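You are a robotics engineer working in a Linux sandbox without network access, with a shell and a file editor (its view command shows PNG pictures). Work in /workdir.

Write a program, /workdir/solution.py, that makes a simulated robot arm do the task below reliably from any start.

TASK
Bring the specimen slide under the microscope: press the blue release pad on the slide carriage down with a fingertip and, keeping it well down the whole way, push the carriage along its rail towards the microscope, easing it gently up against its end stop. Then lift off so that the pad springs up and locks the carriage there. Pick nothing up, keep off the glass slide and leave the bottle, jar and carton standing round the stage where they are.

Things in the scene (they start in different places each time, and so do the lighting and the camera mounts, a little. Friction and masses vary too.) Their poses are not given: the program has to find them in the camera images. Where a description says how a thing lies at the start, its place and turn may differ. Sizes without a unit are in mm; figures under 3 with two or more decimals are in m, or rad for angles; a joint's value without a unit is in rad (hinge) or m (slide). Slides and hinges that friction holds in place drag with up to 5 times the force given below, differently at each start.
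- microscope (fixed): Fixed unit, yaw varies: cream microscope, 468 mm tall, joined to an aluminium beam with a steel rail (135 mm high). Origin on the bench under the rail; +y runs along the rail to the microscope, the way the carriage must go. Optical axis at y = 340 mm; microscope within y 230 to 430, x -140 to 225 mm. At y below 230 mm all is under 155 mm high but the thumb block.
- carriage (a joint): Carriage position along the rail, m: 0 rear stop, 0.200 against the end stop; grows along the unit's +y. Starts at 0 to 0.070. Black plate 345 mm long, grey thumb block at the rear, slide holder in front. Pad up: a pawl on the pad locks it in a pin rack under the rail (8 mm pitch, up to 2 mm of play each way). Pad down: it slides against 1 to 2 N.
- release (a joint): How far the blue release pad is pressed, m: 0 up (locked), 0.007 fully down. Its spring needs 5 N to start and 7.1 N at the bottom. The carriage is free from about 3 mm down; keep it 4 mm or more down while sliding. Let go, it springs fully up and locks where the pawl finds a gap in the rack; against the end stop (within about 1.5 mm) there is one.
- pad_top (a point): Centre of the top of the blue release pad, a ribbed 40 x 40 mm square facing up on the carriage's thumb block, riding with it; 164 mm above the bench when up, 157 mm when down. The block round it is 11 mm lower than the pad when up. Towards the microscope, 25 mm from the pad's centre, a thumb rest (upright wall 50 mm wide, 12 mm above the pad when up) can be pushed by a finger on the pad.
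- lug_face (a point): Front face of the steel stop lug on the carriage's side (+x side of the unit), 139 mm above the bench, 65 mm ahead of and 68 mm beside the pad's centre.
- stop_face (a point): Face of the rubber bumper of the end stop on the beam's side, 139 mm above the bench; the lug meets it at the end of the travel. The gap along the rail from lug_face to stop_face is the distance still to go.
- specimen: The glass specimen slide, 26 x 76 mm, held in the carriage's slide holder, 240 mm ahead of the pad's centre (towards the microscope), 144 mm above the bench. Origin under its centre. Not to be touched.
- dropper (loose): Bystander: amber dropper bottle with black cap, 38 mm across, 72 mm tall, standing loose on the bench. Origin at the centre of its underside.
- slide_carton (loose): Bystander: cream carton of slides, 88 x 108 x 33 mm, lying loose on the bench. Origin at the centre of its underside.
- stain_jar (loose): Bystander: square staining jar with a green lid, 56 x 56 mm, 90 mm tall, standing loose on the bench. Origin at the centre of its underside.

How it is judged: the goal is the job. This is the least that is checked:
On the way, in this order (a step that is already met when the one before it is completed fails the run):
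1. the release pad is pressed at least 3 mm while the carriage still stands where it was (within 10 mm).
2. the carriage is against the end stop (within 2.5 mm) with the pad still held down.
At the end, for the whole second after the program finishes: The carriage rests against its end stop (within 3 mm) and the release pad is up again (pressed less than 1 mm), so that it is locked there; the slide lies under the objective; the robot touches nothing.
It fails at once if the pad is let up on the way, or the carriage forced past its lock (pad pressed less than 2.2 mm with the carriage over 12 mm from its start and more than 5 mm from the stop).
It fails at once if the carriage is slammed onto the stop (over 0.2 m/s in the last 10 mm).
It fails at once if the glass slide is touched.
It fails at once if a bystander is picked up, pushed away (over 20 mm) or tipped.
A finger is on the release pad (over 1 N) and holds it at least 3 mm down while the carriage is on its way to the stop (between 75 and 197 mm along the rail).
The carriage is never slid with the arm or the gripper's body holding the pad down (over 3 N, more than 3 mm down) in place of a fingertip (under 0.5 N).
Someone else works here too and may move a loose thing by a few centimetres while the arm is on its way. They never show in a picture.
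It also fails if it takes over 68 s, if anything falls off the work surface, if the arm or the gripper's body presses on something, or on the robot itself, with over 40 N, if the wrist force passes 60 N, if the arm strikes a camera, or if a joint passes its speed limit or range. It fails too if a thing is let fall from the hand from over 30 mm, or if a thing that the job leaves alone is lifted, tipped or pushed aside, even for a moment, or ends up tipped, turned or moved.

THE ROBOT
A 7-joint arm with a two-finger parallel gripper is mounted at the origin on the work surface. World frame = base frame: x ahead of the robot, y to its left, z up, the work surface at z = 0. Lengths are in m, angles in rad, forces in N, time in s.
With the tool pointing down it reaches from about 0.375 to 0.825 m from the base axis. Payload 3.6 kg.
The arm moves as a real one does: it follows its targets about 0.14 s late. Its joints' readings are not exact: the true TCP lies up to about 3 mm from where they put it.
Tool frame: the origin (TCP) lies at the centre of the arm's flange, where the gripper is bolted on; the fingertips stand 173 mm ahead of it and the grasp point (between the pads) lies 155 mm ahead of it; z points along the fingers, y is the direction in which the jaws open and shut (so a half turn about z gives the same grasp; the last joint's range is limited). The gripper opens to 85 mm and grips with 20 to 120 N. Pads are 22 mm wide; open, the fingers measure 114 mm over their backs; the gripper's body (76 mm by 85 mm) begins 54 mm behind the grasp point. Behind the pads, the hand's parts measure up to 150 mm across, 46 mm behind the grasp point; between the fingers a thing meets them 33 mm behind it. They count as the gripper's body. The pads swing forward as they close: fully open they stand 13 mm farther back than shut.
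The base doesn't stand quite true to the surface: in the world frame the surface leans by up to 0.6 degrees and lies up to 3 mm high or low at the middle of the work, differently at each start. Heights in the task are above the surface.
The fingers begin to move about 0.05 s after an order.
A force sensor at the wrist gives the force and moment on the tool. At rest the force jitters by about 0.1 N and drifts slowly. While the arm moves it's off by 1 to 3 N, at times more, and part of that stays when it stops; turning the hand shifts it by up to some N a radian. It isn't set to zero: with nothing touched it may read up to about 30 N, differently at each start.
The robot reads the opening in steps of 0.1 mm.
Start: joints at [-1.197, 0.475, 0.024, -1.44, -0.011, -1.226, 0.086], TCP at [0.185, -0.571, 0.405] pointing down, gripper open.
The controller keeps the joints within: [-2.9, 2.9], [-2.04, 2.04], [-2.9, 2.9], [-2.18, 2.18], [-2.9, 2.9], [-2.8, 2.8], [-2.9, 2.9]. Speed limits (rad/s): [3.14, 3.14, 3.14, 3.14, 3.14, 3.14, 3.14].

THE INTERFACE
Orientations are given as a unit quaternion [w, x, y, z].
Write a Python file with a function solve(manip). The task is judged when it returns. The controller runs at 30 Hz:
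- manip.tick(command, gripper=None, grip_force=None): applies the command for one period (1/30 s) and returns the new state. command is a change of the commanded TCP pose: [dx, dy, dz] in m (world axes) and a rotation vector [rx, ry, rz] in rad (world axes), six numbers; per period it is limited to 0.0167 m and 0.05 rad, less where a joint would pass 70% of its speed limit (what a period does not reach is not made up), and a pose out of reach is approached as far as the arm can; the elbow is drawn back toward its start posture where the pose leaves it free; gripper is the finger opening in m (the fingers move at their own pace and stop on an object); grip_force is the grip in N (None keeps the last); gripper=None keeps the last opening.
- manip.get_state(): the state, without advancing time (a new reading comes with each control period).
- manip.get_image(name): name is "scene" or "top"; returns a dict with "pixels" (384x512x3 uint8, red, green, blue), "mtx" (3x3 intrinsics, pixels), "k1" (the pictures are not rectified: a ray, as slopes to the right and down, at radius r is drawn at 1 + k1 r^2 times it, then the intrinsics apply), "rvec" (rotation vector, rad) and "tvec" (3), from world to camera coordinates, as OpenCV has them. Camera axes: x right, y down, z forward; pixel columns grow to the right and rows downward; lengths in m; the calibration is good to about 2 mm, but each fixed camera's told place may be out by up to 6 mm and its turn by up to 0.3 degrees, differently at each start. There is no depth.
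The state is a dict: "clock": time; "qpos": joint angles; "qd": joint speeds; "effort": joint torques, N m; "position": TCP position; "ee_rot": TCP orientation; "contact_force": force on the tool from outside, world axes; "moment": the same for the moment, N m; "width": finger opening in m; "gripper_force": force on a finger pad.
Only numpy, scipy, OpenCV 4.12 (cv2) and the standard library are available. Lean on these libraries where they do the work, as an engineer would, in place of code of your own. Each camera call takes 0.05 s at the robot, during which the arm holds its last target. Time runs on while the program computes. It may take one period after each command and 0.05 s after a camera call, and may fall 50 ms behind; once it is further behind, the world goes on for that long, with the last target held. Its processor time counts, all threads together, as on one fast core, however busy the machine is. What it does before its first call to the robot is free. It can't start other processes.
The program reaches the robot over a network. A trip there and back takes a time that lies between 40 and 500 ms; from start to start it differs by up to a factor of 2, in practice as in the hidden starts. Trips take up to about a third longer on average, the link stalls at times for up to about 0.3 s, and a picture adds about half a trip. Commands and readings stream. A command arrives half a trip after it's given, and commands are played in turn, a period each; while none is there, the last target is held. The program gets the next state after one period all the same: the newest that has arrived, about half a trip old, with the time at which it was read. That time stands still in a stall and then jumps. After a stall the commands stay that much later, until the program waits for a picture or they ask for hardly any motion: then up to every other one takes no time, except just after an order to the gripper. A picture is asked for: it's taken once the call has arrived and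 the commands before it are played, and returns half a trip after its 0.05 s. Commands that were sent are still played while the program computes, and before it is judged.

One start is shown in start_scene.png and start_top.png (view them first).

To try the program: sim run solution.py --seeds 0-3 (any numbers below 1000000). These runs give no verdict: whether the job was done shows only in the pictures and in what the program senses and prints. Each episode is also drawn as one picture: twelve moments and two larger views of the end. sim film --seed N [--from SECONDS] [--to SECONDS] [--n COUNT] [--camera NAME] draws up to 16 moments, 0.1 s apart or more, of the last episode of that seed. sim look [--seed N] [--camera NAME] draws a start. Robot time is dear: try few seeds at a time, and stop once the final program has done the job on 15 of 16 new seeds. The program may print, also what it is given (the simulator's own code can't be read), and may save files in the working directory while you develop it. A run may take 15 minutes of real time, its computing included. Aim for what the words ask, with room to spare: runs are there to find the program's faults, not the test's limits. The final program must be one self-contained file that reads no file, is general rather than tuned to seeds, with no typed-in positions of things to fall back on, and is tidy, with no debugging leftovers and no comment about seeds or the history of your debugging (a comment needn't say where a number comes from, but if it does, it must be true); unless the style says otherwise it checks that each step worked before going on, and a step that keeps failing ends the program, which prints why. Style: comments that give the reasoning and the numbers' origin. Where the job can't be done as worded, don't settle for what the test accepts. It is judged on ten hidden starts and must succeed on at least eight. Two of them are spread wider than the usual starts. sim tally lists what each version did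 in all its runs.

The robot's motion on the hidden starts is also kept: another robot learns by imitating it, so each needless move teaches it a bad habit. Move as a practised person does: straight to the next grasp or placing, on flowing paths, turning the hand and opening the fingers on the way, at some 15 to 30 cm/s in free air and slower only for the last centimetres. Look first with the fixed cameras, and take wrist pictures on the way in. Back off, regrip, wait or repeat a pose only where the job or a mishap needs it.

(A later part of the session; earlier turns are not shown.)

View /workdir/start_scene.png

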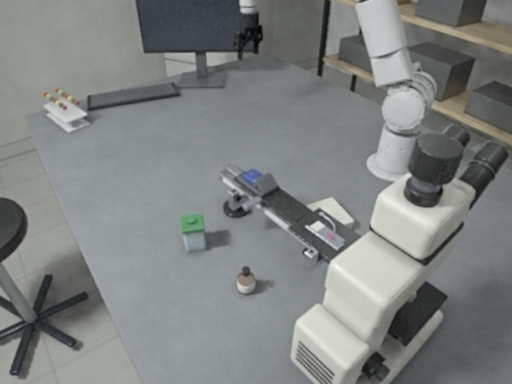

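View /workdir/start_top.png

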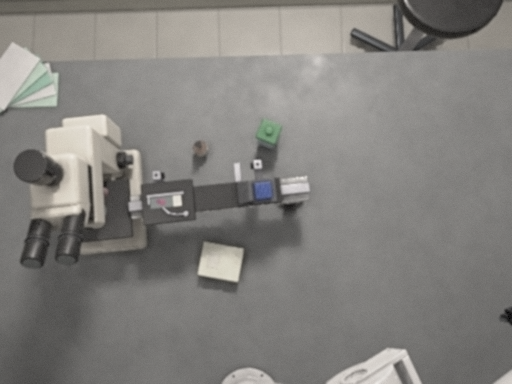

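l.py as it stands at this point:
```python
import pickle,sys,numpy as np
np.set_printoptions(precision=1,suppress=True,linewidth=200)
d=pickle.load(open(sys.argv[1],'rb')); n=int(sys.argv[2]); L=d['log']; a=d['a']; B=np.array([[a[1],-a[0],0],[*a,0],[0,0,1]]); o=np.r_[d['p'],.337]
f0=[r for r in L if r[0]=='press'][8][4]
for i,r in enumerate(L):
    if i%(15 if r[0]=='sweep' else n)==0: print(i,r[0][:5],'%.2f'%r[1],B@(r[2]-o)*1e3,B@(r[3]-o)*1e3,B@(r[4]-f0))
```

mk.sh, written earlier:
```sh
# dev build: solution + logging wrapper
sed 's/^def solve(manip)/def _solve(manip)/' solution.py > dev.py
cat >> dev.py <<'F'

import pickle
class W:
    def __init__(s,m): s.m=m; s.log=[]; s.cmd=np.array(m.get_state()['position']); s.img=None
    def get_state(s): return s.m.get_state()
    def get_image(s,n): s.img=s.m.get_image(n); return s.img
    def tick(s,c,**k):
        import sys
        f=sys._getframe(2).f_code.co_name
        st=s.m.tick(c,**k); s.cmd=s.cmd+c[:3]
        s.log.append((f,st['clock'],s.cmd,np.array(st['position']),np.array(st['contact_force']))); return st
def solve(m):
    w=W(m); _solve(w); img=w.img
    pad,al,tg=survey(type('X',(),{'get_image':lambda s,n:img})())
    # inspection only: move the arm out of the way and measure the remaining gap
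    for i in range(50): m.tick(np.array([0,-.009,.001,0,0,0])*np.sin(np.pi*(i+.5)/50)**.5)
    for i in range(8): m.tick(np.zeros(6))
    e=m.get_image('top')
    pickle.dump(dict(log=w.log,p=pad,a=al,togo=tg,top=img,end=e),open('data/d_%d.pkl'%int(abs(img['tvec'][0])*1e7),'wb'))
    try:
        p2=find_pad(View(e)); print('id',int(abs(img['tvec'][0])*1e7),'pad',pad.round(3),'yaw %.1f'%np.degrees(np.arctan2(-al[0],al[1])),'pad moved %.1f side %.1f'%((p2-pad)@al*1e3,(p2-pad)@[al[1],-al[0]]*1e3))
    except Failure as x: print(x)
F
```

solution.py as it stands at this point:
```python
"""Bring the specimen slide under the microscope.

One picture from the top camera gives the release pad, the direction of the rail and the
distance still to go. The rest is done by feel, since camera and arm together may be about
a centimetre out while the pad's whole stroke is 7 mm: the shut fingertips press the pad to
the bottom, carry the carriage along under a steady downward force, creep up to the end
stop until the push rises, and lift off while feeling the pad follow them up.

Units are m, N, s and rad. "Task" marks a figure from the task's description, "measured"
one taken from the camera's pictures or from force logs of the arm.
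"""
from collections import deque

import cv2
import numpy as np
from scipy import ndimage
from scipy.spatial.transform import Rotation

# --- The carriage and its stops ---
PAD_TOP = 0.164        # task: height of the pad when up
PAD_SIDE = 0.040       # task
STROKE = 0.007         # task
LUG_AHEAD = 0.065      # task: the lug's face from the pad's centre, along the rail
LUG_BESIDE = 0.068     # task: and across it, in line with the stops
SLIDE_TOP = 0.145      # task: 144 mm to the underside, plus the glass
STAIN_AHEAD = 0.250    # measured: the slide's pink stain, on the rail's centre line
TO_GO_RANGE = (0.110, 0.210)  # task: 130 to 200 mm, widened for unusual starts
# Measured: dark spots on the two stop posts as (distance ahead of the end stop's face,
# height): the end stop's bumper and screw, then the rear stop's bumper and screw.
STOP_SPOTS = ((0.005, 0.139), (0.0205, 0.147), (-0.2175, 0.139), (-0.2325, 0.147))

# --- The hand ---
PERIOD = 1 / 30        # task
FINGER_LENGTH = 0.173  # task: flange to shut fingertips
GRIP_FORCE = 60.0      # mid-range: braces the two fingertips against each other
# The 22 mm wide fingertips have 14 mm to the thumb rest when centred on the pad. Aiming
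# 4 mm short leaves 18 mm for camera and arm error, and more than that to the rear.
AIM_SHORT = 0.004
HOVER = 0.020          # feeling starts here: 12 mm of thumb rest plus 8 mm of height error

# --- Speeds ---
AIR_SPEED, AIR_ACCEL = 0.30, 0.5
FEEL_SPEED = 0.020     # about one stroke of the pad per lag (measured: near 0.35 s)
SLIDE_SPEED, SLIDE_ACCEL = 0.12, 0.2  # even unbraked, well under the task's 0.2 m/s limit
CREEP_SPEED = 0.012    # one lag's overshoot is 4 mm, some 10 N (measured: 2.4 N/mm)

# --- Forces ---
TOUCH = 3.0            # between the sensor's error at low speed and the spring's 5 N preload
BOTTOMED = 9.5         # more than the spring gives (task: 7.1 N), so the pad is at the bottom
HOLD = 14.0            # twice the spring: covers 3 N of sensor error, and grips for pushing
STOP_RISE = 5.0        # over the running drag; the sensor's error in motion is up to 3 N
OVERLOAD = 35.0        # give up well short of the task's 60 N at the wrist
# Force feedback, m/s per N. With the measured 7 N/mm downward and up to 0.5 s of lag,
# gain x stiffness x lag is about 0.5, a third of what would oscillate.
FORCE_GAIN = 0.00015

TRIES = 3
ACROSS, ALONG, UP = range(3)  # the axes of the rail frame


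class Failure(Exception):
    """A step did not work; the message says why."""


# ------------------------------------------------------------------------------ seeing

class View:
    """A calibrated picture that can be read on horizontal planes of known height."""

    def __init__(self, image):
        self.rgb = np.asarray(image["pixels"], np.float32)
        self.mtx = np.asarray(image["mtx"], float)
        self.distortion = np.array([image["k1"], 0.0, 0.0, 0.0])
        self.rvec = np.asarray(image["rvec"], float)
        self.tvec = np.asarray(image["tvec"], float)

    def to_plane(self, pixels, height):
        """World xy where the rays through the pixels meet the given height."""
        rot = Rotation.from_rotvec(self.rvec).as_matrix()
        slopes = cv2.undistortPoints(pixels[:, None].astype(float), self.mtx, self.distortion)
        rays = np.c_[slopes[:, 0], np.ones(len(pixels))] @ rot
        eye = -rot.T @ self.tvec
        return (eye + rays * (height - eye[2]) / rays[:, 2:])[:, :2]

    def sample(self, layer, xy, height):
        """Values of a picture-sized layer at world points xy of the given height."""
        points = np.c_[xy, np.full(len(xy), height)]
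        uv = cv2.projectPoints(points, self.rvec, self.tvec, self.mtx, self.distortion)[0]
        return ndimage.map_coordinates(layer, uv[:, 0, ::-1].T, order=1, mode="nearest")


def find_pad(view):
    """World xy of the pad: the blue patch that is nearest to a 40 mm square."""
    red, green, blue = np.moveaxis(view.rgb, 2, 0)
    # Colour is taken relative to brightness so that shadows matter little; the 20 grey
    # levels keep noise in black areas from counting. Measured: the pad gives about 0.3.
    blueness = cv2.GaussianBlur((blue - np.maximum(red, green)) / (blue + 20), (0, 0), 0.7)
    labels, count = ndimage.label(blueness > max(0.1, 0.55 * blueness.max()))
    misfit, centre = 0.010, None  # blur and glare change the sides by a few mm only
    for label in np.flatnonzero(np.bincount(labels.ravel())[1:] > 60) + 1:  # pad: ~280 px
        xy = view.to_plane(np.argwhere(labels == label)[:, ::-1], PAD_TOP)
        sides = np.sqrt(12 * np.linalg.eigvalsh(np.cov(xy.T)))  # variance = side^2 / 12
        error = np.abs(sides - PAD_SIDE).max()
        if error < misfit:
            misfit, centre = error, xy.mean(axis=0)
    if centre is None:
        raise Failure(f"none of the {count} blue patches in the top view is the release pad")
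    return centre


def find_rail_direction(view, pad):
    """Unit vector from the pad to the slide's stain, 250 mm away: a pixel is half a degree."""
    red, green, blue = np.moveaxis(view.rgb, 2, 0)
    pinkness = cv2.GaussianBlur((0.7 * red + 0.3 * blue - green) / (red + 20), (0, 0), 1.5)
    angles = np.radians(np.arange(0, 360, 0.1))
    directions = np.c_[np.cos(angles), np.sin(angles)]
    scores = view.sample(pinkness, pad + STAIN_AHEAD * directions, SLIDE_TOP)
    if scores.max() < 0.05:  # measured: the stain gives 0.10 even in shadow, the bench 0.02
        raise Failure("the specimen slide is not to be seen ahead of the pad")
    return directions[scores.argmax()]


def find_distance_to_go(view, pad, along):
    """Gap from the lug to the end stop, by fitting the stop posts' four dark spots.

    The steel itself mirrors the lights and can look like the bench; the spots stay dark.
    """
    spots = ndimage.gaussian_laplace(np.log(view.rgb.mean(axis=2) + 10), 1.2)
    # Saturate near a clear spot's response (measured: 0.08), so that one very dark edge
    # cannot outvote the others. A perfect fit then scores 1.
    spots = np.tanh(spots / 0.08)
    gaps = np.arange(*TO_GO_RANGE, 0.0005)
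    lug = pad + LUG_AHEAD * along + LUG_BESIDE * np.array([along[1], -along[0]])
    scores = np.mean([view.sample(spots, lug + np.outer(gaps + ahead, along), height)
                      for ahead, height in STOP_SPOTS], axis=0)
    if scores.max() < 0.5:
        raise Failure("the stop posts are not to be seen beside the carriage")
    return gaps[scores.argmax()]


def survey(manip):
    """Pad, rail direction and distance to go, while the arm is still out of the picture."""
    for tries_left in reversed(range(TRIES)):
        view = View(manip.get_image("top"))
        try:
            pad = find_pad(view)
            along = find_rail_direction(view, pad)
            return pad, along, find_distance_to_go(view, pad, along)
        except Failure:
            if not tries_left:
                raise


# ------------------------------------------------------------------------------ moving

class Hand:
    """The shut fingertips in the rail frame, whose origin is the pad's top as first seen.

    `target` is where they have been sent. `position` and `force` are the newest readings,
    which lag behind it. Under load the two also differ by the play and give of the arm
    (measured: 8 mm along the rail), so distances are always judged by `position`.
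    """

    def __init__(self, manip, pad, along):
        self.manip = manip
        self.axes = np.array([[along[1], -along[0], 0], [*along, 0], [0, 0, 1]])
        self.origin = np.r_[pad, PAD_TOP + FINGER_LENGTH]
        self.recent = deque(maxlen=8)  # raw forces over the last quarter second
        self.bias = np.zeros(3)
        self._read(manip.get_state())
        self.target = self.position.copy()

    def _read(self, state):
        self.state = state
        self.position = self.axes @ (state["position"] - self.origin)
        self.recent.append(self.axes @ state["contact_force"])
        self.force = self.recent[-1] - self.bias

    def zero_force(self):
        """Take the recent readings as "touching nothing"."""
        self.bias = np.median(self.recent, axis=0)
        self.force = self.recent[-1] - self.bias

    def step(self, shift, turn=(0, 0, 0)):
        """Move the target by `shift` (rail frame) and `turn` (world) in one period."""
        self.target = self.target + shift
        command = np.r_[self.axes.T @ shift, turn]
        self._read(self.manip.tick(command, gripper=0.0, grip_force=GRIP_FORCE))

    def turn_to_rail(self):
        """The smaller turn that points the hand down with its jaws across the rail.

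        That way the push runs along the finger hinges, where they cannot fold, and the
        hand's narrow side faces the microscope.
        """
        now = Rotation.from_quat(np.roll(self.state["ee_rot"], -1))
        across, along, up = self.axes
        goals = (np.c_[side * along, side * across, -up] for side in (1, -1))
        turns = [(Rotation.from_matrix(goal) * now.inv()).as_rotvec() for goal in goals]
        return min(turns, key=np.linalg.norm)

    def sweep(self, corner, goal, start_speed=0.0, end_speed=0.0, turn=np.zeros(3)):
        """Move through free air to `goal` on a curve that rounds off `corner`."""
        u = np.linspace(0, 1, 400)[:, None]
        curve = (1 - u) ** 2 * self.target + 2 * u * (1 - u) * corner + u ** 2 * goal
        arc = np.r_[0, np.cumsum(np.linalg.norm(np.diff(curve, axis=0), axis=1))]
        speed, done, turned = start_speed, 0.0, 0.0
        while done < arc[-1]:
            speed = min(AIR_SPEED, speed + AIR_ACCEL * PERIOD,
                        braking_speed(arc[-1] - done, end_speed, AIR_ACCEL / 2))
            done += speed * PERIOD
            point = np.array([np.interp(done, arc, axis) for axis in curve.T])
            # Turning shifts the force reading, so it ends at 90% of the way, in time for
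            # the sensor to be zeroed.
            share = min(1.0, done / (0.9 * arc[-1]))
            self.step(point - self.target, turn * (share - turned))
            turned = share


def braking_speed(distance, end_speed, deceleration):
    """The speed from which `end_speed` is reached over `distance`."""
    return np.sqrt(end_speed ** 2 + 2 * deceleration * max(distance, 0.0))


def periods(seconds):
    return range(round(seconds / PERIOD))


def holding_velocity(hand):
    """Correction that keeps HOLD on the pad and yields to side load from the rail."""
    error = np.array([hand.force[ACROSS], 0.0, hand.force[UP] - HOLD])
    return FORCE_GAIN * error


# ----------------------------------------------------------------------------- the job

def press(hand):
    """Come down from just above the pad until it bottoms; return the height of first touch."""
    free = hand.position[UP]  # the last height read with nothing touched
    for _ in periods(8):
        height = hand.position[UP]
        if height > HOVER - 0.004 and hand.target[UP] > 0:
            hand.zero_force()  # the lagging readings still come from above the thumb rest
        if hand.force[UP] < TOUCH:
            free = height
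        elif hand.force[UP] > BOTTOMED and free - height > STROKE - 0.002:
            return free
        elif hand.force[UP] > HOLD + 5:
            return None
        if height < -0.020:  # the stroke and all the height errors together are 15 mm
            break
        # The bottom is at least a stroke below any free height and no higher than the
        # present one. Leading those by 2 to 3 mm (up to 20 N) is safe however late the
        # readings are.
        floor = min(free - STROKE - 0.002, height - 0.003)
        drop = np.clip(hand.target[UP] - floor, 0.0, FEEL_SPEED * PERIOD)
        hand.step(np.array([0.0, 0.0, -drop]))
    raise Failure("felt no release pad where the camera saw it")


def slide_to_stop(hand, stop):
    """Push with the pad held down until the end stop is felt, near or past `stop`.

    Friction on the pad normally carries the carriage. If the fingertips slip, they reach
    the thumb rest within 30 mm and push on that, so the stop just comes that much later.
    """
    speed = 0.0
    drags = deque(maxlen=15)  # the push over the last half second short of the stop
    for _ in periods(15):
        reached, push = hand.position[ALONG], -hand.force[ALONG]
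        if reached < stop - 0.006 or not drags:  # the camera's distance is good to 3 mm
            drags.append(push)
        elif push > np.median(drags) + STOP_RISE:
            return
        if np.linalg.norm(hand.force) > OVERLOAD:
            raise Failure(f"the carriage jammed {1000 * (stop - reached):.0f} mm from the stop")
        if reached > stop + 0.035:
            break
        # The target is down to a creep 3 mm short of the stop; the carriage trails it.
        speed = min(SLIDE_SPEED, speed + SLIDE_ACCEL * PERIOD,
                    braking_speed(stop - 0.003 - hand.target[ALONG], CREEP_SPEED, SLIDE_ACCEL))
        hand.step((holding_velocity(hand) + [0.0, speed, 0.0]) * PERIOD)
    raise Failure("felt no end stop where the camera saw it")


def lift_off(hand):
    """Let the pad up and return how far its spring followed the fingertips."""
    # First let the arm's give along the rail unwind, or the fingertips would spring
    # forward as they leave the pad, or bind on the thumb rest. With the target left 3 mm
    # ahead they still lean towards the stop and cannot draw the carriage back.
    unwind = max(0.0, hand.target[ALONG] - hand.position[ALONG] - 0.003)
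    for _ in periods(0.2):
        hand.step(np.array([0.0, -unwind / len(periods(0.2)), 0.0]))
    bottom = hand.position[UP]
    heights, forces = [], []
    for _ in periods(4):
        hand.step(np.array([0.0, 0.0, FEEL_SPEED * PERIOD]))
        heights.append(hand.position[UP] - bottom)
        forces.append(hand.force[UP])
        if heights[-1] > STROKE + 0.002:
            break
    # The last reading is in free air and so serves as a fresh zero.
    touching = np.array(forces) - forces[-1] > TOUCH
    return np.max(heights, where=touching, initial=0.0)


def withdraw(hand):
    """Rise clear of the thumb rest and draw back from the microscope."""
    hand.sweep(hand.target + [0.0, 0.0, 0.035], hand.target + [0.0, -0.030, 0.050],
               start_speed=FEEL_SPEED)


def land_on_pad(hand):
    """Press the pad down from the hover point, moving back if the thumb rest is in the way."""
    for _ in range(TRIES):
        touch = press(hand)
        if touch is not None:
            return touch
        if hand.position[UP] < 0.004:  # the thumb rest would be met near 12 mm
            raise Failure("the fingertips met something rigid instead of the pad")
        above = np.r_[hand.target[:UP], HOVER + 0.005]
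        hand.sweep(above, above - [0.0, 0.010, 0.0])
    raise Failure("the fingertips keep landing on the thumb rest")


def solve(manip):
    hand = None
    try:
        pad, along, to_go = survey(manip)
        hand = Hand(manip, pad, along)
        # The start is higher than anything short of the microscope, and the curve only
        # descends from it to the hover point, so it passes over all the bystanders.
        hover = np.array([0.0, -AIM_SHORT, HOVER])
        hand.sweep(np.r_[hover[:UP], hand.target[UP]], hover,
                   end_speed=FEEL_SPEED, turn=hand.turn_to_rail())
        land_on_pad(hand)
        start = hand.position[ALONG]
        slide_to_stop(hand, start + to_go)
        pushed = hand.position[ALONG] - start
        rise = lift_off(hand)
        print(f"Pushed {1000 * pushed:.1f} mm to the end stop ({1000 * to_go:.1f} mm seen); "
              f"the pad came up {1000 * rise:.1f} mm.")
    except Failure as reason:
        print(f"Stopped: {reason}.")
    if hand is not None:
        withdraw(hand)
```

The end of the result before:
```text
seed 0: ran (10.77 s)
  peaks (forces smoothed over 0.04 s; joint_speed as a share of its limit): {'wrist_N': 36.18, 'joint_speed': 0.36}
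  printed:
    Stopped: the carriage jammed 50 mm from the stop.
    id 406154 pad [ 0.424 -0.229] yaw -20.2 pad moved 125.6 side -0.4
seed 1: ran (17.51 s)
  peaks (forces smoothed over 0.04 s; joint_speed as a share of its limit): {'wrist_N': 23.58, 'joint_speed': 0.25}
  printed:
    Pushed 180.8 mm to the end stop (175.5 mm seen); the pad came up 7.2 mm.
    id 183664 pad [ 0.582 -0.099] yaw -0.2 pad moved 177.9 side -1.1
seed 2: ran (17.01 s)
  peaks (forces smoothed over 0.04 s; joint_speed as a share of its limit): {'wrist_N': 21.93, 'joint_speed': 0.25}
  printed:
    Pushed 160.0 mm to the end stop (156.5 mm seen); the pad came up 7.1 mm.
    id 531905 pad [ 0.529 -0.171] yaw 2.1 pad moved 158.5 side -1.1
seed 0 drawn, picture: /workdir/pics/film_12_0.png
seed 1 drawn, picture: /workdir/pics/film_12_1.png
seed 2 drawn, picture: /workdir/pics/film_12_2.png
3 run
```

```bash
cd /workdir; python3 l.py data/d_406154.pkl 2; echo; python3 l.py data/d_183664.pkl 3
```

View /workdir/pics/film_12_0.png

```text
0 sweep 0.36 [-105.  -402.5   67.3] [-105.2 -403.    67.3] [-2.7 -0.5  0.2]
15 sweep 0.87 [ -85.9 -329.9   66.8] [-106.1 -400.7   69.1] [-3.7 -1.4 -0.1]
30 sweep 1.37 [ -47.9 -185.5   62.3] [ -80.  -307.5   68.2] [-3.1  1.6 -0.6]
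45 sweep 1.87 [-15.5 -62.6  49.3] [ -40.3 -160.2   62.6] [-0.5 -0.2  0.2]
60 sweep 2.37 [-0.5 -5.7 25.9] [-12.2 -47.2  49.7] [-0.8 -0.3 -0.3]
66 press 2.57 [-0.  -4.  19.9] [ -5.6 -20.2  42. ] [ 0.2 -0.4  0.8]
68 press 2.63 [-0.  -4.  19.9] [ -4.  -14.1  38. ] [-0.1 -0.2  0.3]
70 press 2.70 [-0.  -4.  19.9] [-2.8 -9.6 33.6] [-0.3  0.3 -0.4]
72 press 2.77 [-0.  -4.  19.9] [-2.  -6.7 29.1] [ 0.2  0.7 -0.5]
74 press 2.83 [-0.  -4.  19.3] [-1.5 -5.  25.3] [0. 0. 0.]
76 press 2.90 [-0.  -4.  17.9] [-1.2 -4.1 22.6] [ 0.4 -0.4 -0.1]
78 press 2.97 [-0.  -4.  16.6] [-1.1 -4.1 21.4] [-0.1 -0.2  0.4]
80 press 3.02 [-0.  -4.  15.3] [-1.1 -4.4 20.9] [ 0.  -0.5  0.3]
82 press 3.10 [-0.  -4.  13.9] [-1.1 -4.7 20.7] [ 0.1 -0.   0.1]
84 press 3.17 [-0.  -4.  12.6] [-1.2 -4.9 20.5] [-0.3 -0.5 -0.2]
86 press 3.23 [-0.  -4.  11.3] [-1.2 -4.9 19.8] [ 0.2 -0.7 -0.2]
88 press 3.30 [-0.  -4.  10.1] [-1.2 -4.9 18.6] [ 0.  -0.5  0.1]
90 press 3.37 [-0.  -4.   9.1] [-1.3 -4.9 17.3] [-0.1 -1.   0.3]
92 press 3.43 [-0.  -4.   7.7] [-1.3 -4.8 16. ] [-0.2 -0.5  0.3]
94 press 3.49 [-0.  -4.   6.4] [-1.3 -4.8 14.8] [-0.4 -0.2  0.2]
96 press 3.57 [-0.  -4.   5.1] [-1.3 -4.8 13.3] [-0.1 -0.8  0.2]
98 press 3.63 [-0.  -4.   3.7] [-1.3 -4.8 12. ] [-0.5 -0.8 -0.5]
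100 press 3.69 [-0.  -4.   2.4] [-1.3 -4.8 10.9] [-0.1 -0.6  0. ]
102 press 3.76 [-0.  -4.   1.2] [-1.3 -4.8  9.8] [-0.1 -0.5  0.1]
104 press 3.83 [-0. -4.  0.] [-1.3 -4.8  8.4] [ 0.  -0.7  0.3]
106 press 3.90 [-0.  -4.  -1.3] [-1.3 -4.7  7.1] [ 0.1 -0.8 -0.2]
108 press 3.97 [-0.  -4.  -2.5] [-1.3 -4.7  5.7] [-0.3 -0.6 -0. ]
110 press 4.03 [-0.  -4.  -3.8] [-1.3 -4.7  4.4] [-0.6 -0.3  0.4]
112 press 4.10 [-0.  -4.  -5.2] [-1.3 -4.7  3.1] [-0.1 -0.6  0.1]
114 press 4.17 [-0.  -4.  -6.5] [-1.3 -4.7  1.9] [-0.2 -0.8  0.2]
116 press 4.23 [-0.  -4.  -7.8] [-1.3 -4.7  1. ] [ 0.1 -0.1  5. ]
118 press 4.29 [-0.  -4.  -7.8] [-1.3 -4.7  0.1] [-0.3 -0.   5. ]
120 press 4.37 [-0.  -4.  -7.8] [-1.3 -4.7 -1.3] [-0.5 -0.1  5.1]
122 press 4.43 [-0.  -4.  -7.8] [-1.3 -4.7 -2.6] [-0.5  0.   5.8]
124 press 4.50 [-0.  -4.  -7.8] [-1.3 -4.7 -3.9] [-0.   0.   6.3]
126 press 4.57 [-0.  -4.  -7.8] [-1.3 -4.7 -5.1] [0.  0.1 6.5]
128 press 4.63 [-0.  -4.  -8.7] [-1.2 -4.7 -5.8] [-0.1  0.7 10.4]
130 slide 4.69 [-0.  -3.3 -8.8] [-1.3 -4.7 -5.9] [-0.3  0.4 13.7]
132 slide 4.77 [-0.  -1.8 -8.8] [-1.3 -4.7 -5.9] [-0.3  0.4 14.2]
134 slide 4.83 [-0.   0.7 -8.8] [-1.3 -4.7 -5.9] [-0.2  0.5 15. ]
136 slide 4.90 [-0.   4.  -8.8] [-1.4 -4.7 -5.9] [-0.   0.7 15.4]
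138 slide 4.97 [-0.   8.2 -8.7] [-1.3 -4.7 -6. ] [-0.9  1.1 19.7]
140 slide 5.03 [-0.  13.3 -8.7] [-1.3 -4.6 -6. ] [-1.8  0.6 21.9]
142 slide 5.10 [-0.1 19.3 -8.6] [-1.3 -4.4 -6. ] [-2.4 -0.4 20. ]
144 slide 5.16 [-0.1 26.2 -8.6] [-1.2 -3.9 -5.9] [-2.7 -0.9 18.5]
146 slide 5.22 [-0.1 34.  -8.5] [-1.3 -3.7 -6. ] [-1.6 -1.5 21.1]
148 slide 5.30 [-0.1 42.  -8.4] [-1.5 -3.5 -6. ] [-0.1 -2.  20.4]
150 slide 5.37 [-0.1 50.  -8.3] [-1.5 -0.9 -6.1] [-1.6 -5.  28.6]
152 slide 5.43 [-0.2 58.  -8.2] [-1.3  3.6 -6.1] [-3.7 -4.7 33. ]
154 slide 5.50 [-0.2 66.  -8. ] [-1.3  8.9 -6.1] [-3.3 -5.  32.4]
156 slide 5.57 [-0.2 74.  -7.8] [-1.3 15.1 -6. ] [-3.  -5.4 32.9]
158 slide 5.62 [-0.3 82.  -7.6] [-1.3 21.6 -6. ] [-3.8 -4.4 33. ]
160 slide 5.70 [-0.3 90.  -7.4] [-1.2 30.3 -6. ] [-4.1 -4.6 33.7]
162 slide 5.77 [-0.3 98.  -7.2] [-1.2 38.3 -5.9] [-4.3 -4.6 33.5]
164 slide 5.83 [ -0.4 105.8  -7. ] [-1.2 46.2 -5.9] [-5.2 -4.7 33.2]
166 slide 5.90 [ -0.4 112.7  -6.8] [-1.2 54.2 -5.8] [-6.4 -5.4 34.2]
168 slide 5.96 [ -0.5 118.6  -6.6] [-1.2 61.3 -5.8] [-7.5 -4.1 34. ]
170 slide 6.03 [ -0.6 123.6  -6.4] [-1.2 70.3 -5.7] [-7.9 -4.3 33.1]
172 slide 6.10 [ -0.7 127.7  -6.2] [-1.2 78.3 -5.7] [-7.9 -3.8 33.5]
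174 slide 6.17 [ -0.7 130.9  -6. ] [-1.3 86.3 -5.7] [-7.6 -4.7 34.7]
180 sweep 6.37 [ -0.7 129.2   9.5] [ -1.8 107.2  -5.5] [-3.8 -4.3 29.7]
195 sweep 6.87 [ -0.7 101.5  43.6] [ -3.3 126.3  17. ] [-0.9  3.5  1.1]

0 sweep 0.35 [-395.6 -473.8   65.2] [-396.  -474.2   65.3] [ 0.1 -0.   0.7]
15 sweep 0.86 [-347.3 -416.4   65.1] [-391.3 -469.6   66.3] [-0.6 -0.5  0. ]
30 sweep 1.35 [-251.1 -302.1   63.4] [-326.8 -393.6   67.6] [ 0.1 -0.4  0.9]
45 sweep 1.86 [-154.5 -187.4   58.9] [-230.8 -278.8   65.6] [-0.3  0.3  2.8]
60 sweep 2.35 [-63.4 -79.3  48.9] [-138.6 -164.7   61.3] [-0.1 -0.2  0.6]
75 sweep 2.85 [ -9.3 -15.   32.8] [-51.3 -59.   50.5] [ 0.  -0.7  0.6]
87 press 3.26 [ 0. -4. 20.] [-10.  -12.3  35.9] [ 0.1 -0.   0.1]
90 press 3.34 [ 0. -4. 20.] [-5.2 -7.5 31.9] [-0.9 -0.4 -0. ]
93 press 3.45 [ 0.  -4.  19.3] [-1.  -3.2 26.7] [-0.5  0.3  0.7]
96 press 3.56 [ 0.  -4.  17.3] [ 0.4 -2.7 23.5] [-0.4 -0.5 -0.1]
99 press 3.65 [ 0.  -4.  15.3] [ 0.4 -3.1 22.7] [-0.4 -0.5 -0. ]
102 press 3.76 [ 0.  -4.  13.5] [ 0.5 -3.1 22.5] [-0.5 -0.5  0.1]
105 press 3.85 [ 0. -4. 13.] [ 0.6 -3.1 21.8] [-0.5 -0.1  0.1]
108 press 3.95 [ 0.  -4.  11.9] [ 1.1 -3.1 20.5] [-0.8 -0.6  0. ]
111 press 4.05 [ 0.  -4.  10.5] [ 1.7 -3.1 19.2] [-0.8 -0.1  0.4]
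114 press 4.16 [ 0.  -4.   9.1] [ 1.5 -3.  17.4] [-0.6 -0.5  0.5]
117 press 4.26 [ 0.  -4.   7.6] [ 1.1 -2.9 16.1] [-0.5 -0.8  0.4]
120 press 4.35 [ 0.  -4.   6.1] [ 0.9 -2.8 14.8] [-0.8 -0.3  0.7]
123 press 4.45 [ 0.  -4.   4.6] [ 0.7 -2.8 13.3] [-0.9 -0.6  0.5]
126 press 4.56 [ 0.  -4.   3.2] [ 0.6 -2.8 11.6] [-0.5 -0.4  0.5]
129 press 4.66 [ 0.  -4.   1.5] [ 0.6 -2.8 10. ] [-0.4 -0.8  0.3]
132 press 4.76 [ 0. -4.  0.] [ 0.6 -2.8  8.6] [-0.3 -0.7  0.5]
135 press 4.85 [ 0.  -4.  -1.2] [ 0.5 -2.8  7.2] [-0.2 -0.4  0.6]
138 press 4.96 [ 0.  -4.  -2.9] [ 0.5 -2.8  5.6] [-1.  -0.9  0.5]
141 press 5.06 [ 0.  -4.  -4.4] [ 0.5 -2.8  3.9] [-0.8 -0.4  0.8]
144 press 5.15 [ 0. -4. -6.] [ 0.5 -2.8  2.6] [-0.5 -0.5  0.9]
147 press 5.26 [ 0.  -4.  -7.4] [ 0.5 -2.8  1.1] [-0.6 -0.1  0.4]
150 press 5.36 [ 0.  -4.  -8.9] [ 0.5 -2.8 -0.5] [-0.6 -0.6  0.6]
153 press 5.45 [ 0.  -4.  -9.9] [ 0.5 -2.8 -1.1] [-0.5 -0.   8. ]
156 press 5.55 [ 0.  -4.  -9.9] [ 0.5 -2.8 -2.4] [-0.3 -0.6  5.7]
159 press 5.66 [ 0.  -4.  -9.9] [ 0.5 -2.9 -4.1] [-0.7 -0.3  6.1]
162 press 5.75 [ 0.  -4.  -9.9] [ 0.5 -2.9 -5.4] [-0.6  0.2  6.3]
165 press 5.85 [ 0.  -4.  -9.9] [ 0.5 -2.9 -6.2] [-0.8 -0.3  6.6]
168 press 5.95 [ 0.  -4.  -9.9] [ 0.5 -2.9 -6.4] [-0.8 -0.2  6.5]
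171 press 6.06 [ 0.  -4.  -9.9] [ 0.4 -2.9 -6.6] [-0.5 -0.5  6.7]
174 press 6.16 [ 0.  -4.  -9.9] [ 0.4 -2.8 -6.7] [-0.2 -0.4  6.7]
177 press 6.26 [ 0.  -4.  -9.9] [ 0.4 -2.8 -6.8] [-0.6 -0.2  6.7]
180 press 6.36 [ 0.  -4.  -9.9] [ 0.3 -2.8 -6.9] [-0.4 -0.2  6.8]
183 press 6.46 [  0.  -4. -10.] [ 0.3 -2.8 -7. ] [-0.8 -0.3  7. ]
186 press 6.56 [  0.   -4.  -10.1] [ 0.3 -2.8 -7. ] [-0.3 -0.6  6.9]
189 press 6.65 [  0.   -4.  -10.1] [ 0.2 -2.8 -7.1] [-0.5 -0.3  6.9]
192 press 6.76 [  0.   -4.  -10.2] [ 0.2 -2.8 -7.2] [-0.5 -0.2  7.1]
195 press 6.86 [  0.   -4.  -10.3] [ 0.2 -2.8 -7.3] [-0.4  0.   7. ]
198 press 6.95 [  0.   -4.  -10.5] [ 0.2 -2.8 -7.4] [-0.4 -0.1  6.9]
201 press 7.04 [  0.   -4.  -10.6] [ 0.1 -2.8 -7.6] [-0.3 -0.2  7. ]
204 press 7.16 [  0.   -4.  -10.7] [ 0.1 -2.8 -7.7] [-0.4 -0.3  6.8]
207 press 7.26 [  0.   -4.  -10.8] [ 0.1 -2.8 -7.8] [-0.4 -0.4  7.1]
210 press 7.36 [  0.  -4. -11.] [ 0.1 -2.8 -8. ] [-0.4 -0.5  7.4]
213 press 7.45 [  0.   -4.  -11.1] [ 0.1 -2.8 -8.1] [ 0.  -0.4  7.3]
216 press 7.55 [  0.   -4.  -11.1] [ 0.1 -2.8 -8.1] [-0.3 -0.3  8.6]
219 press 7.64 [  0.   -4.  -11.1] [ 0.1 -2.8 -8.1] [-0.4 -0.3  9.6]
222 slide 7.75 [  0.   -3.3 -11.2] [ 0.  -2.8 -8.1] [-0.5 -0.3 10.9]
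225 slide 7.86 [  0.   -0.6 -11.2] [ 0.  -2.8 -8.1] [-0.3 -0.1 11.5]
228 slide 7.96 [  0.    4.  -11.3] [-0.  -2.8 -8.2] [-0.4 -0.1 11.8]
231 slide 8.06 [  0.   10.7 -11.3] [-0.  -2.7 -8.1] [-0.5 -0.1 12.3]
234 slide 8.15 [  0.   19.4 -11.4] [-0.  -2.6 -8.1] [-0.4 -0.9 11.4]
237 slide 8.26 [  0.   30.  -11.4] [-0.1 -2.7 -8.1] [-0.6 -0.8 11.3]
240 slide 8.36 [  0.   42.  -11.5] [ 0.  -1.5 -8. ] [-0.7 -3.1  7.2]
243 slide 8.46 [  0.   54.  -11.5] [ 0.   2.7 -8.2] [-0.9 -5.8 15.1]
246 slide 8.56 [  0.   66.  -11.5] [ 0.4 11.2 -8.3] [-1.  -5.7 19. ]
249 slide 8.66 [  0.   78.  -11.4] [ 0.4 21.6 -8.3] [-1.3 -5.6 19. ]
252 slide 8.75 [  0.   90.  -11.3] [ 0.5 32.  -8.3] [-1.  -5.7 20.2]
255 slide 8.86 [  0.  102.  -11.3] [ 0.5 44.6 -8.3] [-2.1 -6.3 20.7]
258 slide 8.96 [ -0.  114.  -11.2] [ 0.5 56.3 -8.3] [-2.9 -5.5 20. ]
261 slide 9.05 [ -0.1 126.  -11.1] [ 0.6 67.1 -8.3] [-2.3 -5.8 20. ]
264 slide 9.16 [ -0.1 138.  -11. ] [ 0.7 80.1 -8.3] [-4.5 -5.6 21.4]
267 slide 9.25 [ -0.2 148.7 -10.9] [ 0.7 91.1 -8.3] [-5.6 -5.4 22.1]
270 slide 9.36 [ -0.2 157.2 -10.8] [  0.7 104.1  -8.4] [-7.3 -6.3 22.6]
273 slide 9.45 [ -0.3 163.7 -10.7] [  0.6 115.1  -8.4] [-6.2 -5.2 22.5]
276 slide 9.55 [ -0.4 168.  -10.5] [  0.3 126.9  -8.4] [-2.9 -4.8 22. ]
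279 slide 9.66 [ -0.4 170.1 -10.4] [  0.  138.5  -8.3] [-1.7 -5.8 14.8]
282 slide 9.75 [ -0.4 171.3 -10.5] [ -0.2 146.6  -8.2] [ 0.4 -5.   8.1]
285 slide 9.86 [ -0.4 172.5 -10.6] [ -0.3 153.8  -8.1] [ 0.6 -5.1  7.2]
288 slide 9.94 [ -0.4 173.7 -10.7] [ -0.4 157.6  -8.1] [ 0.3 -4.9  6.8]
291 slide 10.06 [ -0.4 174.9 -10.8] [ -0.4 160.8  -8. ] [ 0.6 -4.9  7.2]
294 slide 10.16 [ -0.4 176.1 -10.9] [ -0.3 162.5  -8.1] [ 0.4 -5.4  7.4]
297 slide 10.26 [ -0.4 177.3 -11. ] [ -0.3 164.1  -8.2] [ 0.7 -5.1  7.3]
300 slide 10.36 [ -0.3 178.5 -11.1] [ -0.3 165.4  -8.2] [ 0.1 -5.1  8.1]
303 slide 10.46 [ -0.3 179.7 -11.2] [ -0.2 166.4  -8.2] [-0.4 -5.   8.9]
306 slide 10.56 [ -0.3 180.9 -11.3] [ -0.2 167.6  -8.2] [-0.8 -5.2  9.2]
309 slide 10.66 [ -0.3 182.1 -11.4] [ -0.2 168.7  -8.2] [-1.3 -5.  10.3]
312 slide 10.76 [ -0.3 183.3 -11.4] [ -0.2 169.9  -8.2] [-1.8 -5.  10.5]
315 slide 10.85 [ -0.4 184.5 -11.5] [ -0.2 171.   -8.2] [-2.  -4.8 11.5]
318 slide 10.96 [ -0.4 185.7 -11.5] [ -0.2 172.3  -8.2] [-1.9 -4.8 12.2]
321 slide 11.05 [ -0.4 186.9 -11.6] [ -0.2 173.4  -8.3] [-2.4 -4.9 12.5]
324 slide 11.15 [ -0.4 188.1 -11.6] [ -0.2 174.6  -8.3] [-2.4 -5.1 12.3]
327 slide 11.25 [ -0.4 189.3 -11.6] [ -0.2 175.8  -8.3] [-2.5 -5.1 13.1]
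330 slide 11.35 [ -0.5 190.5 -11.6] [ -0.2 177.   -8.3] [-2.5 -5.  13.1]
333 slide 11.45 [ -0.5 191.7 -11.6] [ -0.2 177.6  -8.3] [-2.4 -7.3 13.2]
336 slide 11.55 [ -0.5 192.9 -11.7] [ -0.2 177.9  -8.3] [-2.2 -9.6 13.4]
339 lift_ 11.65 [ -0.5 189.2 -11.7] [ -0.1 178.2  -8.3] [ -2.2 -11.7  13.2]
342 lift_ 11.75 [ -0.5 183.1 -11.7] [ -0.1 178.5  -8.3] [ -2.  -13.6  13.5]
345 lift_ 11.86 [ -0.5 181.1 -10.3] [ -0.  179.5  -8.3] [ -2.1 -12.8  13.3]
348 lift_ 11.95 [ -0.5 181.1  -8.3] [  0.  180.2  -8.3] [ -1.6 -12.2  12.9]
351 lift_ 12.06 [ -0.5 181.1  -6.3] [  0.1 179.5  -8.3] [-2.  -5.2 14.9]
354 lift_ 12.15 [ -0.5 181.1  -4.3] [  0.2 178.7  -8.4] [-3.9 -1.4 21.6]
357 lift_ 12.25 [ -0.5 181.1  -2.3] [  0.3 178.5  -8.4] [-2.9 -1.4 20.9]
360 lift_ 12.35 [ -0.5 181.1  -0.3] [  0.4 178.4  -8.2] [ 0.1 -1.7 11. ]
363 lift_ 12.46 [ -0.5 181.1   1.7] [  0.4 178.3  -7.8] [-0.2 -2.3  7.1]
366 lift_ 12.54 [ -0.5 181.1   3.7] [  0.4 178.2  -6.4] [-0.2 -2.1  6.8]
369 lift_ 12.65 [ -0.5 181.1   5.7] [  0.5 178.2  -4.4] [ 0.4 -1.9  6.4]
372 lift_ 12.75 [ -0.5 181.1   7.7] [  0.5 178.1  -2.5] [ 0.1 -2.5  5.7]
375 lift_ 12.86 [ -0.5 181.1   9.7] [ -0.2 178.8  -0.6] [-0.6 -1.  -0. ]
390 sweep 13.35 [ -0.5 165.1  51.4] [ -0.1 181.1  14.8] [-0.1 -0.5 -0.1]
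```

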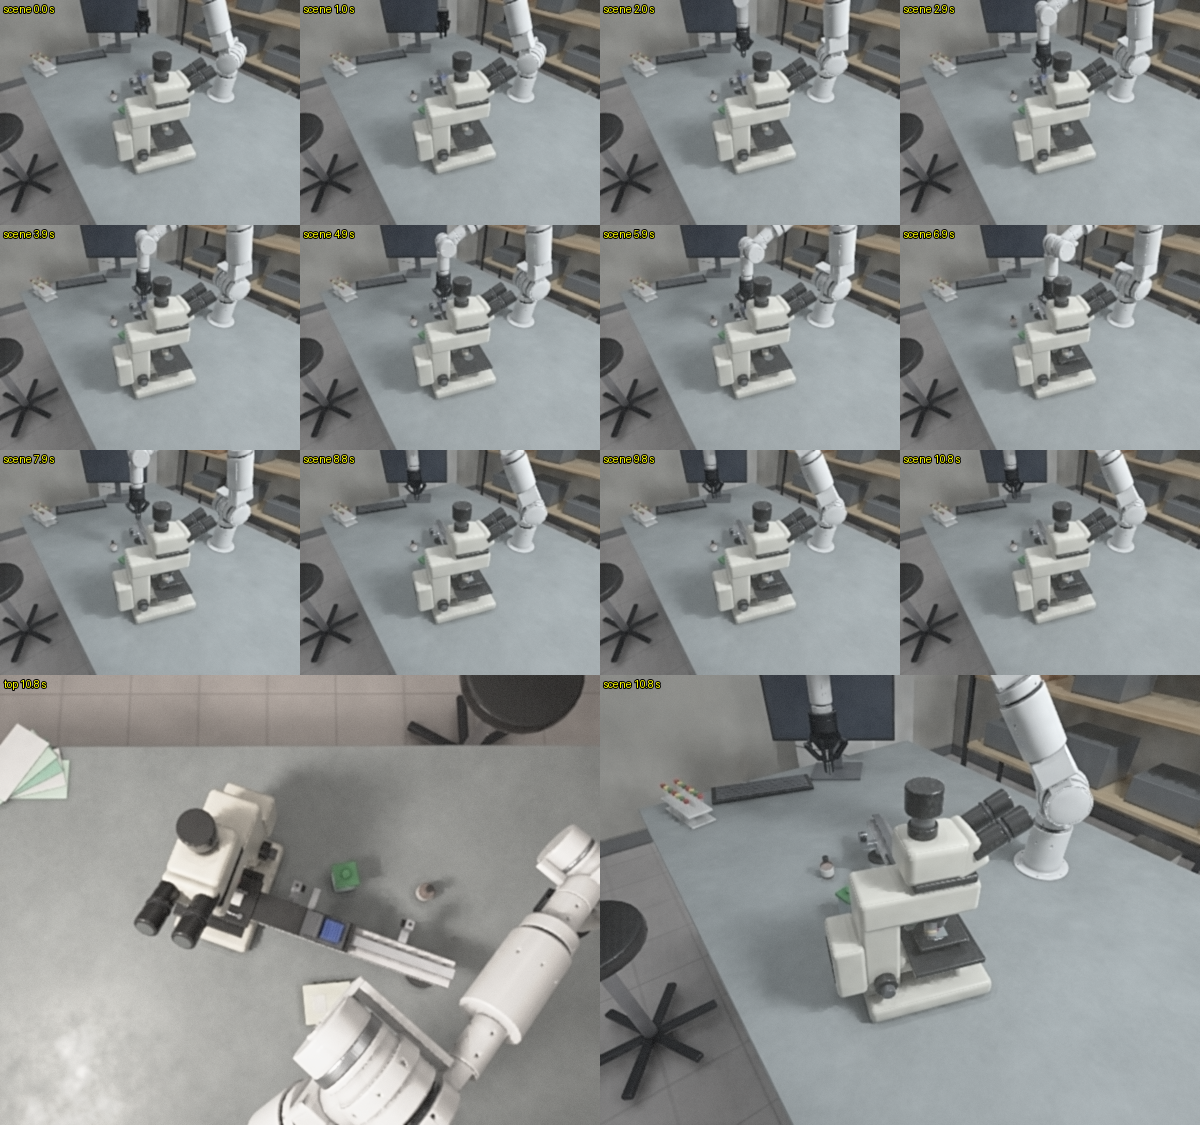

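```bash
cd /workdir; cat > ed.py <<'E'
s=open('solution.py').read()
a=s.index('HOVER = 0.020'); b=s.index('# --- Speeds')
s=s[:a]+'''HEIGHT_ERROR = 0.008   # task: 3 mm of bench height, 2 mm of its lean, 3 mm of arm error
HOVER = 0.016          # feeling starts here, above the thumb rest (task: 12 mm)
PRELOAD = 0.003        # measured: the arm stops this far short of its target on the spring

'''+s[b:]
a=s.index('TOUCH = 3.0'); b=s.index('TRIES = 3')
s=s[:a]+'''TOUCH = 3.0            # between the sensor's error at low speed and the spring's 5 N preload
BOTTOMED = 9.5         # more than the spring gives (task: 7.1 N), so the pad is at the bottom
HOLD = (13.0, 19.0)    # about twice the spring: covers sensor error, and grips for pushing
STOP_RISE = 5.0        # over the running drag; the sensor's error in motion is up to 3 N
OVERLOAD = 45.0        # give up short of the task's 60 N at the wrist
# Force feedback, m/s per N. With the arm's measured 6 N/mm downward and up to 0.5 s of lag,
# gain x stiffness x lag is 0.75, half of what would oscillate.
FORCE_GAIN = 0.00025
# Measured: joint friction makes the hand bear down 15 N or more harder once the arm has
# drawn in towards its base by about 2 mm, and that goes again as it reaches out. Raising
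# the target in step offsets most of it. The raise is less than PRELOAD, so the pad stays
# down even where the friction does not show.
RELIEF = 0.002

'''+s[b:]
s=s.replace('''        self.origin = np.r_[pad, PAD_TOP + FINGER_LENGTH]
''','''        self.origin = np.r_[pad, PAD_TOP]
''')
s=s.replace('''        self.state = state
        self.position = self.axes @ (state["position"] - self.origin)
''','''        self.orientation = Rotation.from_quat(np.roll(state["ee_rot"], -1))
        tips = state["position"] + self.orientation.apply([0.0, 0.0, FINGER_LENGTH])
        self.position = self.axes @ (tips - self.origin)
''')
s=s.replace('''        now = Rotation.from_quat(np.roll(self.state["ee_rot"], -1))
''','')
s=s.replace('''        turns = [(Rotation.from_matrix(goal) * now.inv()).as_rotvec() for goal in goals]
        return min(turns, key=np.linalg.norm)
''','''        turns = (Rotation.from_matrix(goal) * self.orientation.inv() for goal in goals)
        return min(turns, key=Rotation.magnitude).as_rotvec()

    def reach(self):
        """Distance of the target from the base axis."""
        return np.linalg.norm((self.origin + self.axes.T @ self.target)[:2])
''')
a=s.index('def holding_velocity')
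s=s[:a]+'''# ----------------------------------------------------------------------------- the job

def press(hand):
    """Come down from just above the pad; True once it is well down, False on something rigid.

    The pad is known by its spring, which gives way under a steady 5 to 7 N.
    """
    hand.zero_force()
    free = min(hand.position[UP], HOVER)  # the last height read with nothing touched
    first_touch = None
    for _ in periods(8):
        height, force = hand.position[UP], hand.force[UP]
        if height > HOVER or (height > HEIGHT_ERROR and force < TOUCH):
            hand.zero_force()  # the sensor's offset settles as the arm slows down
        if hand.force[UP] < TOUCH:
            free, first_touch = min(height, HOVER), None
        elif first_touch is None:
            first_touch = height
        # 5 mm is past the task's 4 mm, and the rest of the stroke is already on its way.
        # If the link stalled over the first touch, the bottom's force has to tell instead.
        elif first_touch - height > 0.005 or (force > BOTTOMED and free - height > 0.005):
            return True
        elif force > HOLD[1]:
            return False
        if height < -HEIGHT_ERROR - STROKE - 0.005:
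            break
        # The bottom is at least a stroke below any free height and no higher than the
        # present one, so this floor is safe however late the readings are.
        floor = min(free - STROKE, height - 0.001) - PRELOAD
        drop = np.clip(hand.target[UP] - floor, 0.0, FEEL_SPEED * PERIOD)
        hand.step(np.array([0.0, 0.0, -drop]))
    raise Failure("felt no release pad where the camera saw it")


def land_on_pad(hand):
    """Press the pad down, trying 10 mm further back if the thumb rest is in the way."""
    for _ in range(TRIES):
        if press(hand):
            return
        if hand.position[UP] < 0.012 - HEIGHT_ERROR:
            raise Failure("the fingertips met something rigid instead of the pad")
        above = np.r_[hand.target[:UP], HOVER + HEIGHT_ERROR]
        hand.sweep(above, above - [0.0, 0.010, 0.0])
        for _ in periods(0.5):  # let the readings catch up before the sensor is zeroed
            hand.step(np.zeros(3))
    raise Failure("the fingertips keep landing on the thumb rest")


def slide_to_stop(hand, stop, drags):
    """Push with the pad held down until the end stop is felt, near or past `stop`.

    Friction on the pad normally carries the carriage. If the fingertips slip, they reach
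    the thumb rest within 30 mm and push on that, so the stop just comes that much later.
    `drags` collects the push needed on the way, the yardstick for the stop.
    """
    speed, relief, reach = 0.0, 0.0, hand.reach()
    for _ in periods(15):
        reached, push = hand.position[ALONG], -hand.force[ALONG]
        if reached < stop - 0.006:  # measured: the camera's distance is good to 3 mm
            drags.append(push)
        # The upper quartile leaves out the readings from before the carriage moved.
        elif push > np.percentile(drags, 75) + STOP_RISE:
            return
        if np.linalg.norm(hand.force) > OVERLOAD:
            raise Failure(f"the carriage jammed {1000 * (stop - reached):.0f} mm from the stop")
        if reached > stop + 0.035:
            break
        # The target is down to a creep at the stop, which the carriage trails by the give.
        speed = min(SLIDE_SPEED, speed + SLIDE_ACCEL * PERIOD,
                    braking_speed(stop - hand.target[ALONG], CREEP_SPEED, SLIDE_ACCEL))
        # Yielding sideways lets the rail correct the camera's direction.
        aside = FORCE_GAIN * PERIOD * hand.force[ACROSS]
        rise = FORCE_GAIN * PERIOD * (hand.force[UP] - np.clip(hand.force[UP], *HOLD))
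        more_relief = np.clip(reach - hand.reach(), -relief, RELIEF - relief)
        relief, reach = relief + more_relief, hand.reach()
        # Whatever the force says, never raise the target above the fingertips.
        headroom = max(0.0, hand.position[UP] - hand.target[UP])
        hand.step(np.array([aside, speed * PERIOD, min(rise + more_relief, headroom)]))
    raise Failure("felt no end stop where the camera saw it")


def lift_off(hand):
    """Let the pad up and return how far its spring followed the fingertips."""
    # The arm's give along the rail is unwound in the first 0.2 s, or the fingertips would
    # spring forward as they leave the pad, or bind on the thumb rest. With the target left
    # 3 mm ahead they still lean towards the stop and do not draw the carriage back.
    unwind = max(0.0, hand.target[ALONG] - hand.position[ALONG] - 0.003)
    back_step = unwind * PERIOD / 0.2
    bottom = hand.position[UP]
    heights, forces = [], []
    for _ in periods(4):
        back = min(back_step, unwind)
        unwind -= back
        hand.step(np.array([0.0, -back, FEEL_SPEED * PERIOD]))
        heights.append(hand.position[UP] - bottom)
        forces.append(hand.force[UP])
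        if heights[-1] > STROKE + 0.002:
            # This reading is in free air and serves as a fresh zero. The pad was left at
            # the reading after the last one that still shows its spring.
            touching = np.flatnonzero(np.array(forces) > forces[-1] + TOUCH)
            return heights[touching[-1] + 1] if len(touching) else 0.0
    raise Failure("the fingertips did not come off the pad")


def seat_carriage(hand, to_go):
    """Press, slide and let go; press and push on again if the pad does not spring up."""
    stop, drags = None, []
    for _ in range(TRIES):
        land_on_pad(hand)
        if stop is None:
            stop = hand.position[ALONG] + to_go
        slide_to_stop(hand, stop, drags)
        pushed = hand.position[ALONG] - stop + to_go
        rise = lift_off(hand)
        # A pawl that finds no gap holds the pad about 3 mm down, so it rises only 4 mm.
        if rise > 0.005:
            print(f"Locked at the end stop: pushed {1000 * pushed:.1f} mm ({1000 * to_go:.1f} mm "
                  f"seen), and the pad came up {1000 * rise:.1f} mm.")
            return
        print(f"The pad came up only {1000 * rise:.1f} mm.")
    raise Failure("the carriage does not lock at the end stop")


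def solve(manip):
    try:
        pad, along, to_go = survey(manip)
    except Failure as reason:
        print(f"Not started: {reason}.")
        return
    hand = Hand(manip, pad, along)
    # The fingertips start higher than anything short of the microscope, and the curve only
    # descends from there to the hover point, so it passes over all the bystanders.
    hover = np.array([0.0, -AIM_SHORT, HOVER])
    hand.sweep(np.r_[hover[:UP], hand.target[UP]], hover,
               end_speed=FEEL_SPEED, turn=hand.turn_to_rail())
    try:
        seat_carriage(hand, to_go)
    except Failure as reason:
        print(f"Stopped: {reason}.")
    # Rise clear of the thumb rest and draw back a little from the microscope.
    hand.sweep(hand.target + [0.0, 0.0, 0.035], hand.target + [0.0, -0.030, 0.050],
               start_speed=FEEL_SPEED)
'''
open('solution.py','w').write(s)
E
python3 ed.py
cat > sm.py <<'E'
import pickle,sys,numpy as np
for f in sys.argv[1:]:
    d=pickle.load(open(f,'rb')); L=d['log']; a=d['a']; B=np.array([[a[1],-a[0],0],[*a,0],[0,0,1]]); o=np.r_[d['p'],.337]
    ph=np.array([r[0] for r in L]); T=np.array([r[1] for r in L]); P=(np.array([r[3] for r in L])-o)@B.T*1e3; F=np.array([r[4] for r in L])@B.T
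    pr=np.flatnonzero(ph=='press'); F=F-np.median(F[pr[8:16]],0); sl=np.flatnonzero(ph=='slide_to_stop'); li=np.flatnonzero(ph=='lift_off')
    t=pr[F[pr,2]>3][0]; mv=sl[P[sl,1]>P[t,1]+2]; near=mv[P[mv,1]>P[sl[-1],1]-12]
    v=(P[near[0]+2,1]-P[near[0]-2,1])/(T[near[0]+2]-T[near[0]-2])
    print(f[7:-4],'touch z %.1f depth %.1f..%.1f Fz %.0f..%.0f Fx %.0f drag %.1f pushmax %.0f liftmin push %.1f v@12mm %.0f | t press %.1f slide %.1f lift %.1f end %.1f'%(P[t,2],P[t,2]-P[mv,2].max(),P[t,2]-P[mv,2].min(),F[mv,2].min(),F[mv,2].max(),abs(F[mv,0]).max(),np.median(-F[mv,1]),(-F[np.r_[sl,li],1]).max(),(-F[li,1])[F[li,2]>3].min(),v,T[pr[0]],T[sl[0]],T[li[0]],T[-1]))
E
rm data/d_*; sh mk.sh; sim run dev.py --seeds 0-3; python3 sm.py data/d_*
```

```text
seed 0: ran (13.03 s)
  peaks (forces smoothed over 0.04 s; joint_speed as a share of its limit): {'wrist_N': 36.5, 'joint_speed': 0.36}
  printed:
    Locked at the end stop: pushed 143.7 mm (141.5 mm seen), and the pad came up 7.4 mm.
    id 406154 pad [ 0.424 -0.229] yaw -20.2 pad moved 143.3 side -0.8
seed 1: ran (14.6 s)
  peaks (forces smoothed over 0.04 s; joint_speed as a share of its limit): {'wrist_N': 20.5, 'joint_speed': 0.25}
  printed:
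    Locked at the end stop: pushed 178.8 mm (175.5 mm seen), and the pad came up 7.5 mm.
    id 183664 pad [ 0.582 -0.099] yaw -0.2 pad moved 177.9 side -1.1
seed 2: ran (13.76 s)
  peaks (forces smoothed over 0.04 s; joint_speed as a share of its limit): {'wrist_N': 20.12, 'joint_speed': 0.25}
  printed:
    Locked at the end stop: pushed 158.6 mm (156.5 mm seen), and the pad came up 7.5 mm.
    id 531905 pad [ 0.529 -0.171] yaw 2.1 pad moved 158.5 side -0.8
seed 3: ran (15.63 s)
  peaks (forces smoothed over 0.04 s; joint_speed as a share of its limit): {'wrist_N': 19.78, 'joint_speed': 0.23}
  printed:
    Locked at the end stop: pushed 206.9 mm (192.0 mm seen), and the pad came up 7.7 mm.
    id 297069 pad [ 0.512 -0.109] yaw 11.8 pad moved 193.4 side -1.7
seed 0 drawn, picture: /workdir/pics/film_16_0.png
seed 1 drawn, picture: /workdir/pics/film_16_1.png
seed 2 drawn, picture: /workdir/pics/film_16_2.png
seed 3 drawn, picture: /workdir/pics/film_16_3.png
4 run
183664 touch z -1.1 depth 6.6..7.2 Fz 7..18 Fx 6 drag 4.8 pushmax 15 liftmin push -0.4 v@12mm 12 | t press 3.2 slide 5.1 lift 8.9 end 10.8
297069 touch z -3.4 depth 5.8..6.9 Fz 6..18 Fx 6 drag 5.0 pushmax 14 liftmin push -3.8 v@12mm 12 | t press 3.0 slide 5.1 lift 10.0 end 11.9
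406154 touch z 0.9 depth 6.1..6.9 Fz 14..37 Fx 9 drag 3.8 pushmax 16 liftmin push -1.3 v@12mm 18 | t press 2.6 slide 4.1 lift 7.4 end 9.2
531905 touch z -2.2 depth 5.8..6.9 Fz 10..20 Fx 2 drag 1.8 pushmax 9 liftmin push -2.3 v@12mm 14 | t press 2.9 slide 4.8 lift 8.1 end 10.0
```

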